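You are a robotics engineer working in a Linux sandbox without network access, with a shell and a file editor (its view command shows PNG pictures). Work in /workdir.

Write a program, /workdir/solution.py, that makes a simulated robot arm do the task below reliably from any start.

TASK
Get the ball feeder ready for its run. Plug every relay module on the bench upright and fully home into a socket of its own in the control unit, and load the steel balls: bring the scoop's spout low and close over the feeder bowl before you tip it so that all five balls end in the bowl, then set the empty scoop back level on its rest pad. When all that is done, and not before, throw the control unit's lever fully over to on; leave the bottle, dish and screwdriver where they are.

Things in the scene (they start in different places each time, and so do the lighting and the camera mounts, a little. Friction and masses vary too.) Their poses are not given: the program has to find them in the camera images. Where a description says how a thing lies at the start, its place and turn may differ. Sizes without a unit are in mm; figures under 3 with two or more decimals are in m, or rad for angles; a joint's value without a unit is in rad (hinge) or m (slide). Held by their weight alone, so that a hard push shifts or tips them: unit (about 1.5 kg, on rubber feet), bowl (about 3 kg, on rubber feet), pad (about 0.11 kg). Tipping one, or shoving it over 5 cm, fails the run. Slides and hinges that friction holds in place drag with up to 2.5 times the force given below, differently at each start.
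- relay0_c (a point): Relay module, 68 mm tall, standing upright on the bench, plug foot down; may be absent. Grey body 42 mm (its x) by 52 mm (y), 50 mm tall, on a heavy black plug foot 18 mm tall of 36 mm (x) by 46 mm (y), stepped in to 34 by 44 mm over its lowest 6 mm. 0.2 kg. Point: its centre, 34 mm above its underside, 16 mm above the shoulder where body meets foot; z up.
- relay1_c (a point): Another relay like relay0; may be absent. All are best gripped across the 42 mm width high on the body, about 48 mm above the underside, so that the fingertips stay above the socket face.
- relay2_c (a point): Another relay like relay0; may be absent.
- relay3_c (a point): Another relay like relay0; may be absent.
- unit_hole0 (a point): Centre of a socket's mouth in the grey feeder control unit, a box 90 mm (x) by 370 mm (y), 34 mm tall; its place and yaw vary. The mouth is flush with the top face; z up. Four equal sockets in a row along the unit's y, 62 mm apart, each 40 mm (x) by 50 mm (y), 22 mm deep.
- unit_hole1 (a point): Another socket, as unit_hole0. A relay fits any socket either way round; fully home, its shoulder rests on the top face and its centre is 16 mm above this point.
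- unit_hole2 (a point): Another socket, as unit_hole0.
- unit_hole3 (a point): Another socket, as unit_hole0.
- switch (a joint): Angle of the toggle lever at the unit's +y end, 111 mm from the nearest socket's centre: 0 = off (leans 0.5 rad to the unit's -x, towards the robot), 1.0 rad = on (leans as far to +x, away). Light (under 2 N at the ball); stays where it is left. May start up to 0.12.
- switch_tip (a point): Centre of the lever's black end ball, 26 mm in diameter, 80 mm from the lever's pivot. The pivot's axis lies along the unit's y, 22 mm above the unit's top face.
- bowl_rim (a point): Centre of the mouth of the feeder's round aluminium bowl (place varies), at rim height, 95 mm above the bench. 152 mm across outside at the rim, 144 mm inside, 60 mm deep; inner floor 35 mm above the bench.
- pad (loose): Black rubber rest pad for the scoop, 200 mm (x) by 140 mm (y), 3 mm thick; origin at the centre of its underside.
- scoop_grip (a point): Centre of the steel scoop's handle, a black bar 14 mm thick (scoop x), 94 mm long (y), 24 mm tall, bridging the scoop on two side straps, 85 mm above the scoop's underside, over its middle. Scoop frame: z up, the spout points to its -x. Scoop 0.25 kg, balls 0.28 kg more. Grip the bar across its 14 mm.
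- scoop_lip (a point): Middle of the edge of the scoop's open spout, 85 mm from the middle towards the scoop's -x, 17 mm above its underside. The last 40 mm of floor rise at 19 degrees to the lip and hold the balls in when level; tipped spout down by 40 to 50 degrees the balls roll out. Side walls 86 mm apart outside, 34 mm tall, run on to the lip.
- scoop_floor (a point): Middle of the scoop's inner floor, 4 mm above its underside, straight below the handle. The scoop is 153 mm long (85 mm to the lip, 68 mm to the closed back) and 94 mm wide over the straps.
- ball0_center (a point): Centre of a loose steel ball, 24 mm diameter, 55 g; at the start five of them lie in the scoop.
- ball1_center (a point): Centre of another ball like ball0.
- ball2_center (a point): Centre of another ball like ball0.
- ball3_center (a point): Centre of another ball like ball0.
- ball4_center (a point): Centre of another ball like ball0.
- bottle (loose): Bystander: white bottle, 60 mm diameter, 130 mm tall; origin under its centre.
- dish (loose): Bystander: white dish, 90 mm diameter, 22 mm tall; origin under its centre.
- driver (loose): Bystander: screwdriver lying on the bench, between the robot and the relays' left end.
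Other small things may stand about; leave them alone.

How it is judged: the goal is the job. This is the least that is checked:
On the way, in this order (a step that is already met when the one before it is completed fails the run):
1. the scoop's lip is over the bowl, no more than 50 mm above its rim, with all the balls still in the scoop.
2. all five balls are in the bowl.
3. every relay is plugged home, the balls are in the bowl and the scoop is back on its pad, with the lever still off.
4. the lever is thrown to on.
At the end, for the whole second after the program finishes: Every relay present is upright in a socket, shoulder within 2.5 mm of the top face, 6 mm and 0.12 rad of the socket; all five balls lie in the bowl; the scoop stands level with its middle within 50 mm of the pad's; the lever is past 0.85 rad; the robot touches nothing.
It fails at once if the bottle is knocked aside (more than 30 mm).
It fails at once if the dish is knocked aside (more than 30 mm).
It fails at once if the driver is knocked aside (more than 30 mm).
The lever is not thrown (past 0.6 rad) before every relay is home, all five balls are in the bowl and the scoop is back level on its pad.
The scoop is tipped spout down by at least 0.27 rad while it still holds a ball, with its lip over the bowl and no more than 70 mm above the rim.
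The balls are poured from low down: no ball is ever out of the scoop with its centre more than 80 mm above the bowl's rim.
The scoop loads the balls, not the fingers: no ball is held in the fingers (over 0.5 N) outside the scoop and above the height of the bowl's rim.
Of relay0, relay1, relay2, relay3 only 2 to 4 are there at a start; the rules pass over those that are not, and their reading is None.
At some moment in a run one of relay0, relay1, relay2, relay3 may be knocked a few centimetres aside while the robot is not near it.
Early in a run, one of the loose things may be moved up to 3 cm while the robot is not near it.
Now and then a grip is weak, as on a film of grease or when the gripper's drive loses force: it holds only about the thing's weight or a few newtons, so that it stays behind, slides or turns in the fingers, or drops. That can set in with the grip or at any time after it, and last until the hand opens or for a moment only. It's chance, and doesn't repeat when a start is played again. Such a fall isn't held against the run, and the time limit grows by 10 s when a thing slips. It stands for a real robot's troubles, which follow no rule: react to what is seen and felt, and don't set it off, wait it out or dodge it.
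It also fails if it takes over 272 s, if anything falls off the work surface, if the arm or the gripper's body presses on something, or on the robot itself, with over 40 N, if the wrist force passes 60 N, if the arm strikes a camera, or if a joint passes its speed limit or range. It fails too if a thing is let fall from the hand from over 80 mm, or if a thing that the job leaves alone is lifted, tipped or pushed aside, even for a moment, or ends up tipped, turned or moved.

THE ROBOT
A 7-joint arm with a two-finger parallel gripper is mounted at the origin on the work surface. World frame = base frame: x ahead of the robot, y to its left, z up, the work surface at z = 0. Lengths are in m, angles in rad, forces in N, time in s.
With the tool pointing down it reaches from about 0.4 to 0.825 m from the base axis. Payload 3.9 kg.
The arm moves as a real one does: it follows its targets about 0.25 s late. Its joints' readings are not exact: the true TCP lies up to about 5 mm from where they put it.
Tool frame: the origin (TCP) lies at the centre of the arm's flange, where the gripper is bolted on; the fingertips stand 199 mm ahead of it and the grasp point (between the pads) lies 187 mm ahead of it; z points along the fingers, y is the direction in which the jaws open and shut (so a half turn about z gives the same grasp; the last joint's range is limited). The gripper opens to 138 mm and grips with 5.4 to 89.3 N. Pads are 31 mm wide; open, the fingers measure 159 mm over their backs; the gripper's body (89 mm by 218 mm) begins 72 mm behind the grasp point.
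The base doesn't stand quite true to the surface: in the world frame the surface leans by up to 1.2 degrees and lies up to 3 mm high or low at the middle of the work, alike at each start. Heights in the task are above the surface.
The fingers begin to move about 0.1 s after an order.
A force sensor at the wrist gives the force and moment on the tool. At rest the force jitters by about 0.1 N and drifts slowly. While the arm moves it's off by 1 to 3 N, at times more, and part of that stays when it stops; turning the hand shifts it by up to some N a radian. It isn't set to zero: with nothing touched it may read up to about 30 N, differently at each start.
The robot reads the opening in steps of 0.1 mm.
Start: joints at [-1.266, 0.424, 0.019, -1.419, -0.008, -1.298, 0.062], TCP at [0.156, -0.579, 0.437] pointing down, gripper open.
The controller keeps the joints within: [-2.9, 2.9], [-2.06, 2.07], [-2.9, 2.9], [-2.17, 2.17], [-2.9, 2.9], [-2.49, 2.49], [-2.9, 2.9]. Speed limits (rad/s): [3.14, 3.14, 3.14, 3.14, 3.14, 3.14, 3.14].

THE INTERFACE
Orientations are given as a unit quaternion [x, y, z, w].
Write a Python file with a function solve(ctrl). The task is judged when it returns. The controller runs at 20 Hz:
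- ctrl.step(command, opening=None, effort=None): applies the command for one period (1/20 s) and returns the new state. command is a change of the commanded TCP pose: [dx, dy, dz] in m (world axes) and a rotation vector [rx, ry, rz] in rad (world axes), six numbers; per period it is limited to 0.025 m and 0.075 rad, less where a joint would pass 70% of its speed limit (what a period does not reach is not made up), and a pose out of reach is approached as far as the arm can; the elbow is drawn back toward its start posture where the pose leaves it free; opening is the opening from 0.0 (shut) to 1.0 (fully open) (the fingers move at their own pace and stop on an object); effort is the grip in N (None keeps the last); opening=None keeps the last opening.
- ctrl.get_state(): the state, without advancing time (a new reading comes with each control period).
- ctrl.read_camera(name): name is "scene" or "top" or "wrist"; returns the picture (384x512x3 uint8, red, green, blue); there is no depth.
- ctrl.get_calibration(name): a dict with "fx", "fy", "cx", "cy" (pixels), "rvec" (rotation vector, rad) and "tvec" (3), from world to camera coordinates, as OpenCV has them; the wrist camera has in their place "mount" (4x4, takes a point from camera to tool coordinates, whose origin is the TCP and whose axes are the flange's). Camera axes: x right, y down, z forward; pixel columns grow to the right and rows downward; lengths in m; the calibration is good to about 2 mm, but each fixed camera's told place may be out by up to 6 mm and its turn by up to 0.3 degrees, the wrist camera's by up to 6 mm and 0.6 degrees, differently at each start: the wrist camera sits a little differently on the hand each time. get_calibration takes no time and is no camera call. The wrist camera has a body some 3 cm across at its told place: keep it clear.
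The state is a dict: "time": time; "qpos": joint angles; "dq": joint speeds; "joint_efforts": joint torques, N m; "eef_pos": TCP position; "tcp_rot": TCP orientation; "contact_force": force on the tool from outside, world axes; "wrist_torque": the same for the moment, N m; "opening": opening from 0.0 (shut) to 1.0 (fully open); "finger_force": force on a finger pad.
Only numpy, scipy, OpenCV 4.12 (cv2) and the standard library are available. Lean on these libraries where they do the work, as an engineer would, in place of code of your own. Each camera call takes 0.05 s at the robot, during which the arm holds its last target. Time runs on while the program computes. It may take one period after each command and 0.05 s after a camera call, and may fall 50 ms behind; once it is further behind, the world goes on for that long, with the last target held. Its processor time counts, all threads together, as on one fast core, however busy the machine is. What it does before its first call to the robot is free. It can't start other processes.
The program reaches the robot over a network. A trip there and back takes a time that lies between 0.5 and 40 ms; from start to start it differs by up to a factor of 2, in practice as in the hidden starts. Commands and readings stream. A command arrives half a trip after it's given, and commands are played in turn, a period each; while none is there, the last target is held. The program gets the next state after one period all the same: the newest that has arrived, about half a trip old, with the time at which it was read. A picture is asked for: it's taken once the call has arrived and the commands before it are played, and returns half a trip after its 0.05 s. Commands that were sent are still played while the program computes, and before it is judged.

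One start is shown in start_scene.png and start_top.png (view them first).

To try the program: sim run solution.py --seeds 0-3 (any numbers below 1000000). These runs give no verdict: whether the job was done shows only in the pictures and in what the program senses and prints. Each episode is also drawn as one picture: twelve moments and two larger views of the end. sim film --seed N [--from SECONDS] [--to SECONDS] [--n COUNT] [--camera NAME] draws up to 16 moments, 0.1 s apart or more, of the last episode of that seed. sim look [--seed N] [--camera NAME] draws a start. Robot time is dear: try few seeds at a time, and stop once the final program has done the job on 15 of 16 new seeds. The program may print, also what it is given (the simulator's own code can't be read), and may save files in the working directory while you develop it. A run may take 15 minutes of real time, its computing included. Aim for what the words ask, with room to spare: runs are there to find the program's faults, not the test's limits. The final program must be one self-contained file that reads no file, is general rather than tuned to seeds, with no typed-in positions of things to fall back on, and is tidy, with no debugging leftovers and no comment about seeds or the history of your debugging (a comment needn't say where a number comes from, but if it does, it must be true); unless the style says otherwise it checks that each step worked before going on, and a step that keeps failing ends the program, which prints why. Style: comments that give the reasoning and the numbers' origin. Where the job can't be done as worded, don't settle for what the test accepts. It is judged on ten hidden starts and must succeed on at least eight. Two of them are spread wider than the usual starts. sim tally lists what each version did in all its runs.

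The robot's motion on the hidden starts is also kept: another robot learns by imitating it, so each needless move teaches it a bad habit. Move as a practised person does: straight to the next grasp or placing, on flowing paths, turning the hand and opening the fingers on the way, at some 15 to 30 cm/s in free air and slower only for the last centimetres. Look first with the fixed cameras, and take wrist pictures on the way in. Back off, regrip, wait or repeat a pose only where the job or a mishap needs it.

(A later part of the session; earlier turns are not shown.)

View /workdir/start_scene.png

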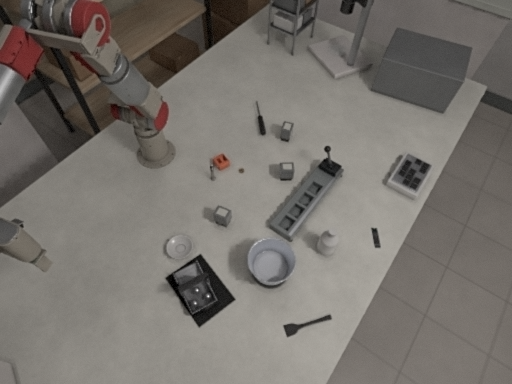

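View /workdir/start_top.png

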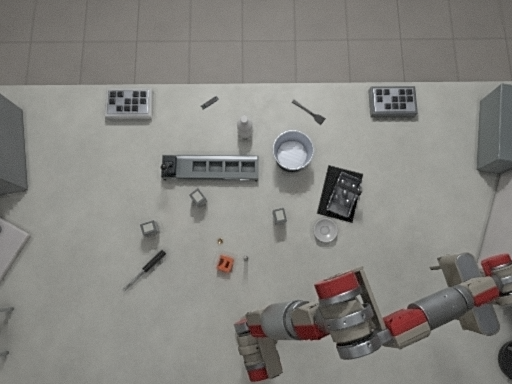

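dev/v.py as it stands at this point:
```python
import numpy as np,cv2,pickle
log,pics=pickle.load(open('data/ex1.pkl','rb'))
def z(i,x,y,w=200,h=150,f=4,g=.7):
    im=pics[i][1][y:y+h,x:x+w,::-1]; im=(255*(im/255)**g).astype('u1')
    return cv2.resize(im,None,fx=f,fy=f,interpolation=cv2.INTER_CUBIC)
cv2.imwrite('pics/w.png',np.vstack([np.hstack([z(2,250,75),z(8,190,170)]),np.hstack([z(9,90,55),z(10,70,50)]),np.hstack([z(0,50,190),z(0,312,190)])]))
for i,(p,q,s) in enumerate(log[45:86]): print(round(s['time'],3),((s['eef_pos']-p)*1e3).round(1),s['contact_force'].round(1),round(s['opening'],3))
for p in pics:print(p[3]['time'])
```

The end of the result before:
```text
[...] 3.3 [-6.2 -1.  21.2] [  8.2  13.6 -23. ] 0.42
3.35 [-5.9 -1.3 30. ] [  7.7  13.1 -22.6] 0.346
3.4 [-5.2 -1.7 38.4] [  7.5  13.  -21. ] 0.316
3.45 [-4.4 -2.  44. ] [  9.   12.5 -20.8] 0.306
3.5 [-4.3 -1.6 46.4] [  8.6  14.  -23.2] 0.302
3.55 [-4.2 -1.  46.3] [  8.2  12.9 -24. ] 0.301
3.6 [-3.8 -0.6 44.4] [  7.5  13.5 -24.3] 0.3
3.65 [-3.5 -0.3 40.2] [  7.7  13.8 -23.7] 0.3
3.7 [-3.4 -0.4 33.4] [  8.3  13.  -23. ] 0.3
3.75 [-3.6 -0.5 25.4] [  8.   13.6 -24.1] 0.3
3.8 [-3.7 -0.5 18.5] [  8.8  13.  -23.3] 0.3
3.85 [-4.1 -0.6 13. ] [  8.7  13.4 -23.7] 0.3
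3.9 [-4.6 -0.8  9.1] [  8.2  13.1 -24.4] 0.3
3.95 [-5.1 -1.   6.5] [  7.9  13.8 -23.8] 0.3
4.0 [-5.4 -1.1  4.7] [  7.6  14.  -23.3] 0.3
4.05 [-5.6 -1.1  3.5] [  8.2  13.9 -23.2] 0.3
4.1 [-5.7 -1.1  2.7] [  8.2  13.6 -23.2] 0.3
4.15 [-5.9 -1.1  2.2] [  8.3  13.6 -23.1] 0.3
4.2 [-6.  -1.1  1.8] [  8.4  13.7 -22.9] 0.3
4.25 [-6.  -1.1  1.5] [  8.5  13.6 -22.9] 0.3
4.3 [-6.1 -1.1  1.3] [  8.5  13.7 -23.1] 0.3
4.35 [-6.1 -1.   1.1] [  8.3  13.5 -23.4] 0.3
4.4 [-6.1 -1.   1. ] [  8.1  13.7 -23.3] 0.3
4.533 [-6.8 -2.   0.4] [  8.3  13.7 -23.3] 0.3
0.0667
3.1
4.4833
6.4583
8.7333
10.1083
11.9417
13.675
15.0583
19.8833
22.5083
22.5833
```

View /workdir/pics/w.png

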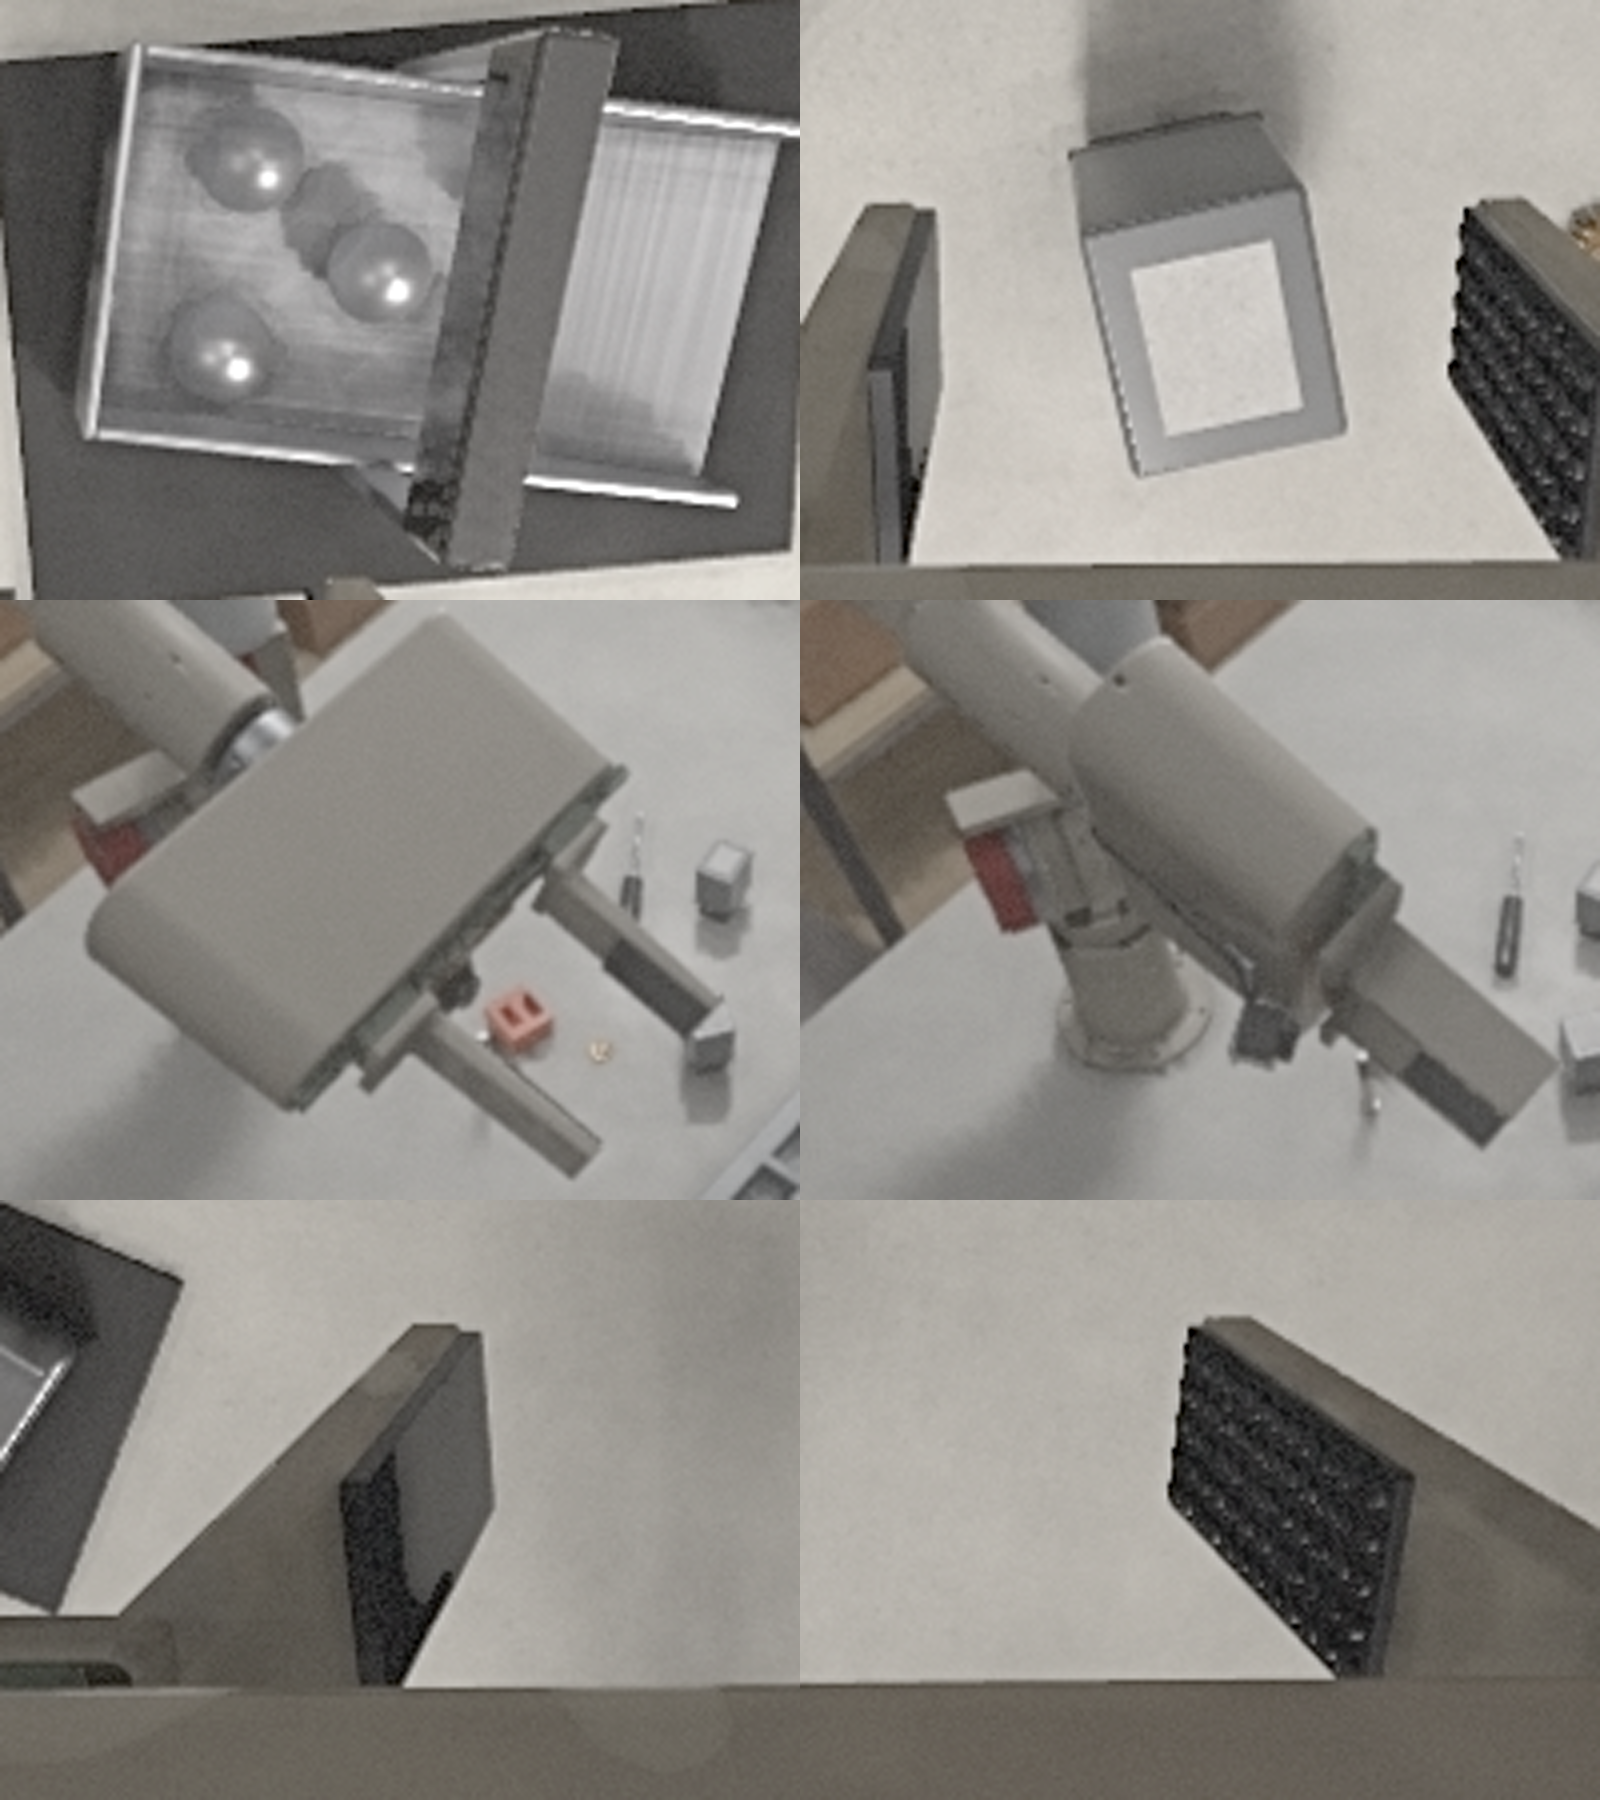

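```bash
cd /workdir; cat > dev/v.py <<'E'
import numpy as np,cv2,pickle
ims=[]
for s in range(12):
    d=pickle.load(open(f'data/s_{s}.pkl','rb'));c=d['wrist_cal'];M=np.linalg.inv(c['mount'])
    im=cv2.resize(d['wrist'][170:340,:,::-1],None,fx=1.8,fy=1.8,interpolation=cv2.INTER_CUBIC)
    for x in(-.0155,.0155):
      for y in(-.069,.069):
        for z in (.199,.155):
          p=M@[x,y,z,1];u=(p[0]/p[2]*c['fx']+c['cx']+.5)*1.8;v=(p[1]/p[2]*c['fy']+c['cy']-170+.5)*1.8
          cv2.circle(im,(int(u),int(v)),2,(0,0,255),-1)
    ims.append(im);print(c['mount'][:3,3],c['fx'],d['state']['opening'])
cv2.imwrite('pics/w.png',np.vstack([np.hstack(ims[i*2:i*2+2]) for i in range(6)]))
ims=[]
def ortho(d,n,z,res=.0015):
    c=d[n+'_cal'];R=cv2.Rodrigues(c['rvec'])[0];K=np.array([[c['fx'],0,c['cx']],[0,c['fy'],c['cy']],[0,0,1]])
    A=np.array([[0,-res,.85],[-res,0,.45],[0,0,z]])
    H=K@(R@A+np.outer(c['tvec'],[0,0,1]))
    return cv2.warpPerspective(d[n][...,::-1],H,(660,400),flags=cv2.INTER_CUBIC|cv2.WARP_INVERSE_MAP)
for s in (6,13,18,19,20):
    d=pickle.load(open(f'data/s_{s}.pkl','rb'))
    ims.append(np.hstack([ortho(d,'top',.068),ortho(d,'scene',.068)]))
cv2.imwrite('pics/o.png',np.vstack(ims))
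E
python3 dev/v.py
```

View /workdir/pics/w.png

View /workdir/pics/o.png

```text
[ 0.07410279 -0.01743847  0.02044376] 321.5332736337582 1.0000436109899693
[ 0.07410307 -0.01744118  0.02043759] 321.5332736337582 1.0000436109899693
[ 0.0740945  -0.01744613  0.02043137] 321.5332736337582 1.0000436109899693
[ 0.07410059 -0.01744081  0.02043986] 321.5332736337582 1.0000436109899693
[ 0.07410592 -0.01744063  0.02043715] 321.5332736337582 1.0000436109899693
[ 0.07409413 -0.01744449  0.02043531] 321.5332736337582 1.0000436109899693
[ 0.07410298 -0.01744086  0.02043836] 321.5332736337582 1.0000436109899693
[ 0.07410776 -0.0174423   0.0204323 ] 321.5332736337582 1.0000436109899693
[ 0.0740948  -0.01744651  0.02043035] 321.5332736337582 1.0000436109899693
[ 0.07409651 -0.01744371  0.0204357 ] 321.5332736337582 1.0000436109899693
[ 0.07410157 -0.01744006  0.02044095] 321.5332736337582 1.0000436109899693
[ 0.07409908 -0.01744692  0.02042692] 321.5332736337582 1.0000436109899693
```

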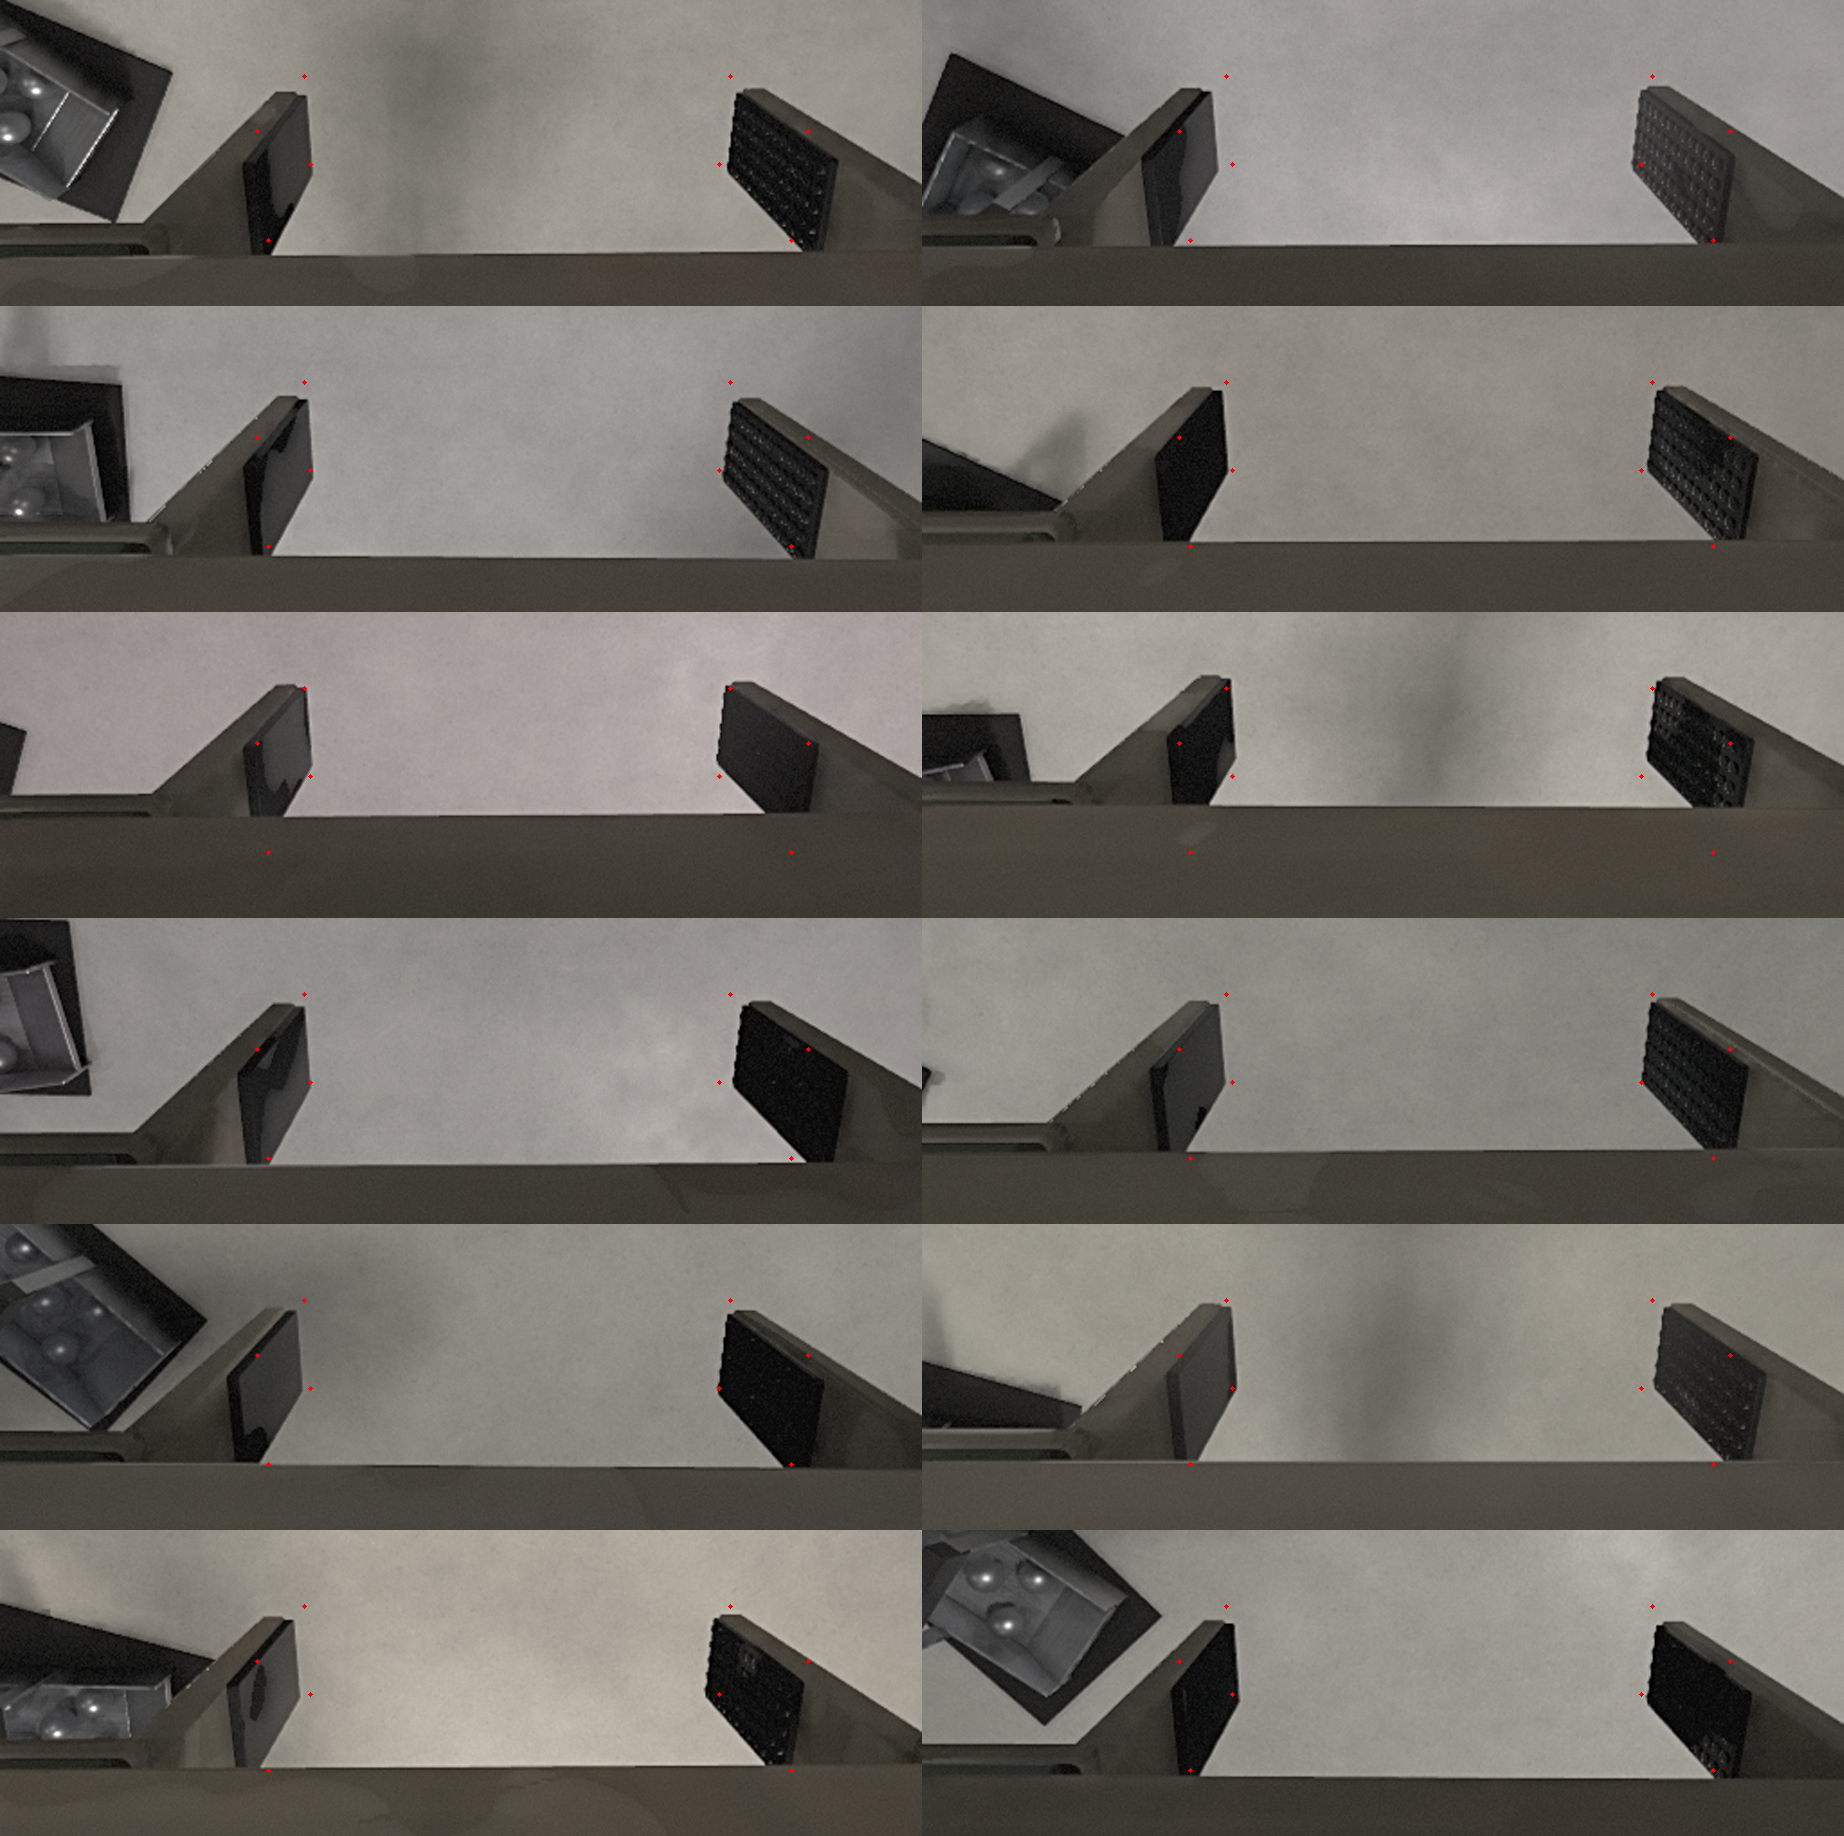

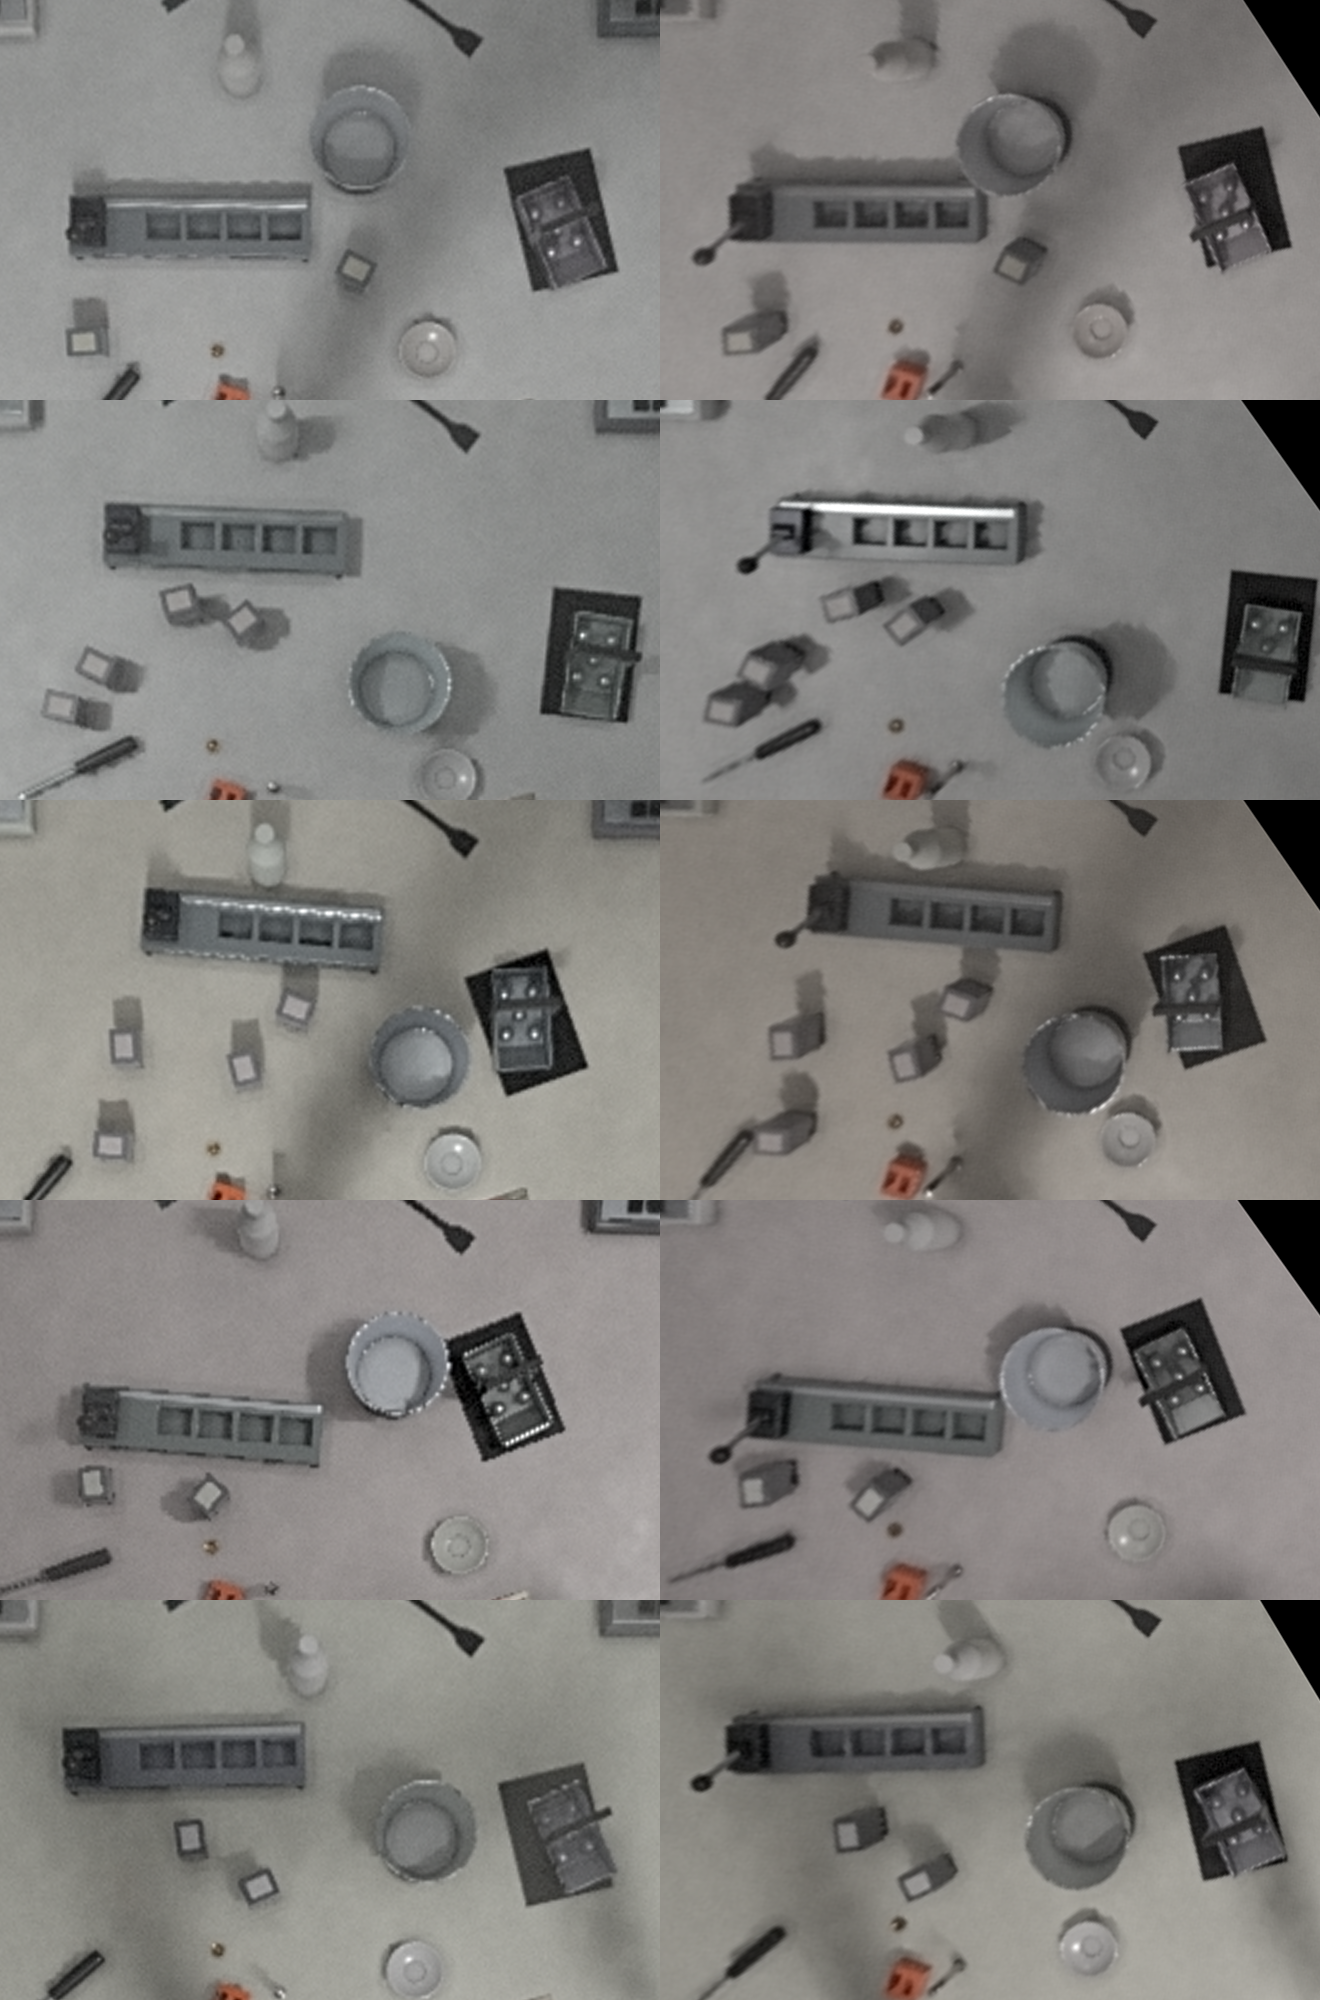

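```bash
cd /workdir; cat > dev/fing.py <<'E'
import numpy as np,cv2,pickle
from scipy.optimize import least_squares
from scipy.spatial.transform import Rotation as Ro
D=[pickle.load(open(f'data/s_{s}.pkl','rb')) for s in range(24)]
c=D[0]['wrist_cal'];M=c['mount']
def proj(P,m):
    R=Ro.from_rotvec(m[3:]).as_matrix()@M[:3,:3];t=M[:3,3]+m[:3]
    q=(P-t)@R;return q[:,:2]/q[:,2:]*c['fx']+[c['cx'],c['cy']]
# geometry in mm
g0=np.array([13.5,13.5, 69,69, 14.5, 79.5,88, 30,82., 198,13.5,13.5,79.5,88])
def segs(g):
    xl,xr,yl,yr,xt,yo,yo2,xb,zb,zp,xl2,xr2,yoR,yo2R=g
    # bright side is to the left of the direction a->b in the picture (sign found automatically)
    return [((-11,-yl,zp),(10,-yl,zp),12),((-11,yr,zp),(10,yr,zp),12),
      ((-xl,-yl,196),(-xl2,-yl,176),12),((-xr,yr,196),(-xr2,yr,176),12),
      ((xt,-73.5,199),(xt,-78,199),5),((xt,73.5,199),(xt,78,199),5),
      ((xt,-yo,196),(xt,-yo2,140),14),((xt,yoR,196),(xt,yo2R,140),14),
      ((xb,-30,zb),(xb,5,zb),20)]
def pts(g):
    P=[];T=[];I=[]
    for i,(a,b,n) in enumerate(segs(g)):
        a=np.array(a)/1e3;b=np.array(b)/1e3;P.append(np.linspace(a,b,n));T.append(np.tile((b-a)/np.linalg.norm(b-a),(n,1)));I+=[i]*n
    return np.vstack(P),np.vstack(T),np.array(I)
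bright=np.array([(1,0),(-1,0),(1,0),(-1,0),(0,-1),(0,-1),(0,-1),(0,-1),(0,-1)])
G=[cv2.GaussianBlur(cv2.cvtColor(d['wrist'],cv2.COLOR_RGB2GRAY).astype('f4'),(0,0),.8) for d in D]
def meas(img,g,m,reach):
    P,T,I=pts(g);uv=proj(P,m);t=proj(P+T*1e-4,m)-uv;t/=np.linalg.norm(t,axis=1)[:,None];n=t[:,::-1]*[1,-1]
    n*=np.sign((n*bright[I]).sum(1))[:,None]
    s=np.arange(-reach,reach+.01,.5);q=(uv[:,None]+n[:,None]*s[None,:,None]).astype('f4')
    pr=cv2.remap(img,q,None,cv2.INTER_CUBIC,borderMode=cv2.BORDER_REPLICATE);gr=np.gradient(pr,axis=1)
    k=np.clip(gr.argmax(1),1,len(s)-2);r=np.arange(len(k));a,b,cc=gr[r,k-1],gr[r,k],gr[r,k+1]
    o=s[k]+.5*np.clip(.5*(a-cc)/np.minimum(a-2*b+cc,-1e-6),-1,1)
    return uv+n*o[:,None],n,(b>3)
sg=np.array([.003]*3+[.005]*3)
ms=np.zeros((24,6));g=g0.copy()
def res(g,m,ob):
    r=((proj(pts(g)[0],m)-ob[0])*ob[1]).sum(1)*ob[2];return r
for it,(reach,sc) in enumerate([(32,3),(14,2),(8,1),(4,.5),(3,.3),(3,.3),(3,.3)]):
    obs=[meas(G[i],g,ms[i],reach) for i in range(24)]
    def f(x):
        g=x[:len(g0)];m=x[len(g0):].reshape(24,6)*1e-3
        out=[]
        for i in range(24):
            r=res(g,m[i],obs[i])/sc;out+= [r/np.sqrt(1+abs(r)),m[i]/sg]
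        return np.concatenate(out+[(g-g0)/(np.array([2,2,.3,.3,2,3,4,5,15,1,2,2,3,4])*(.3 if it<1 else 1)),[(g[4]-(g[0]+g[1])/2-.5)/.5]])
    from scipy.sparse import lil_matrix
    x0=np.r_[g,ms.ravel()*1e3];n=len(f(x0));N=len(pts(g)[0])+6
    S=lil_matrix((n,len(x0)));S[:,:len(g0)]=1
    for i in range(24):S[i*N:(i+1)*N,len(g0)+6*i:len(g0)+6*i+6]=1
    x=least_squares(f,x0,jac_sparsity=S,max_nfev=40,tr_options=dict(atol=1e-10,btol=1e-10,maxiter=2000)).x;g=x[:len(g0)];ms=x[len(g0):].reshape(24,6)*1e-3
    print(g.round(2))
I=pts(g)[2]
for i in range(24):
    r=res(g,ms[i],obs[i]);print((ms[i,:3]*1e3).round(1),np.degrees(ms[i,3:]).round(2),np.round([np.median(abs(r[I==k])) for k in range(9)],2))
print(ms.mean(0)*1e3,ms.std(0)*1e3)
np.save('data/ms.npy',ms)
ims=[]
for s in (0,4,5,10):
    im=cv2.resize(D[s]['wrist'][190:330,:,::-1],None,fx=3,fy=3,interpolation=cv2.INTER_CUBIC)
    for u,v in proj(pts(g)[0],ms[s]):cv2.circle(im,(int((u+.5)*3),int((v-190+.5)*3)),1,(0,0,255),-1)
    ims.append(im)
cv2.imwrite('pics/w.png',np.vstack(ims))
E
time python3 dev/fing.py
```

View /workdir/pics/w.png

```text
[ 13.32  13.39  69.05  69.04  13.88  79.64  82.23  31.    88.17 197.53
  13.96  13.96  79.16  82.23]
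[ 13.99  13.97  69.07  69.01  14.28  79.42  81.63  29.54  89.64 196.87
  14.08  14.13  78.62  81.16]
[ 14.04  14.01  69.09  69.02  14.34  79.66  81.72  28.63  91.01 196.89
  14.09  14.15  79.03  81.14]
[ 14.1   14.06  69.13  69.05  14.42  79.64  81.6   26.87  93.72 197.07
  14.13  14.16  79.04  81.03]
[ 14.15  14.13  69.18  69.07  14.49  79.6   81.55  26.34  94.66 197.31
  14.18  14.21  78.9   80.88]
[ 14.15  14.15  69.19  69.08  14.5   79.59  81.55  26.37  94.62 197.32
  14.16  14.21  78.89  80.88]
[ 14.16  14.15  69.19  69.08  14.5   79.6   81.54  26.34  94.67 197.32
  14.17  14.2   78.89  80.88]
[ 3. -2.  1.] [-0.33  0.11  0.3 ] [0.06 0.12 0.08 0.05 0.02 0.04 0.13 0.05 0.12]
[2.  4.  0.1] [-0.18  0.16  0.2 ] [0.07 0.12 0.06 0.08 0.07 0.06 0.06 0.09 0.06]
[ 4.4 -0.3 -1.4] [ 0.28 -0.02 -0.2 ] [0.08 0.15 0.05 0.09 0.03 0.1  0.14 0.07 0.08]
[-0.7 -0.2  1.9] [-0.18  0.14  0.1 ] [0.08 0.18 0.1  0.04 0.1  0.07 0.11 0.06 0.06]
[-1.5  0.4 -5.2] [-0.07  0.1   0.36] [0.07 0.21 0.07 0.07 0.13 0.04 0.1  0.08 0.1 ]
[-4.1 -1.2 -2.9] [ 0.09 -0.07 -0.16] [0.06 0.19 0.08 0.06 0.21 0.03 0.07 0.06 0.04]
[-0.  -1.4  3.6] [-0.08  0.14  0.27] [0.06 0.14 0.06 0.13 0.03 0.02 0.05 0.11 0.08]
[-0.5  2.5  0.5] [0.1 0.3 0.4] [0.07 0.21 0.06 0.08 0.02 0.11 0.15 0.05 0.1 ]
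[1.3 2.7 0.6] [ 0.35  0.05 -0.27] [0.08 0.17 0.15 0.03 0.18 0.07 0.15 0.08 0.11]
[ 0.9 -2.2  1.6] [ 0.02 -0.41  0.05] [0.07 0.21 0.04 0.11 0.27 0.05 0.24 0.05 0.06]
[ 3.4  3.5 -3.5] [-0.27 -0.03  0.19] [0.07 0.26 0.06 0.07 0.06 0.06 0.1  0.04 0.07]
[ 4.3 -0.6 -2.6] [ 0.44  0.13 -0.02] [0.05 0.18 0.07 0.14 0.01 0.06 0.07 0.12 0.14]
[-2.   0.1  3.1] [-0.21  0.07 -0.04] [0.09 0.21 0.06 0.07 0.11 0.06 0.08 0.02 0.03]
[ 0.9 -2.2  2.5] [ 0.29 -0.33 -0.01] [0.08 0.18 0.1  0.04 0.04 0.09 0.09 0.07 0.08]
[ 2.9 -1.5  0.5] [-0.19 -0.12  0.12] [0.05 0.14 0.07 0.24 0.03 0.07 0.08 0.14 0.07]
[-1.8  5.2  2.6] [-0.19  0.44  0.03] [0.06 0.12 0.05 0.18 0.03 0.06 0.   0.09 0.11]
[2.8 2.  2.1] [0.29 0.19 0.01] [0.08 0.27 0.1  0.1  0.07 0.18 0.12 0.05 0.  ]
[-3.4  1.6  3.4] [ 0.31 -0.03 -0.25] [0.08 0.12 0.06 0.09 0.08 0.09 0.15 0.07 0.07]
[ 3.4 -1.   3.5] [ 0.04  0.02 -0.24] [0.07 0.19 0.03 0.1  0.08 0.11 0.09 0.04 0.06]
[ 2.   2.8 -0.3] [ 0.01 -0.28 -0.39] [0.09 0.21 0.03 0.16 0.07 0.02 0.09 0.09 0.  ]
[-1.  -0.1  1.4] [-0.1   0.33  0.16] [0.06 0.13 0.05 0.06 0.1  0.06 0.08 0.08 0.06]
[-1.6  0.8  1.2] [ 0.29 -0.12  0.15] [0.06 0.17 0.08 0.07 0.09 0.04 0.1  0.04 0.08]
[ 2.8 -0.3 -2.1] [-0.   -0.3   0.33] [0.06 0.16 0.07 0.08 0.05 0.08 0.19 0.05 0.04]
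[ 0.6 -0.4  4. ] [ 0.11  0.34 -0.12] [0.07 0.2  0.15 0.11 0.13 0.1  0.15 0.14 0.04]
[0.75274369 0.50474954 0.6400085  0.60705151 0.59957196 0.71578122] [2.36896247 2.02563867 2.43918954 3.78541571 3.7671216  3.73443248]

real	0m8.408s
user	0m8.733s
sys	0m0.196s
```

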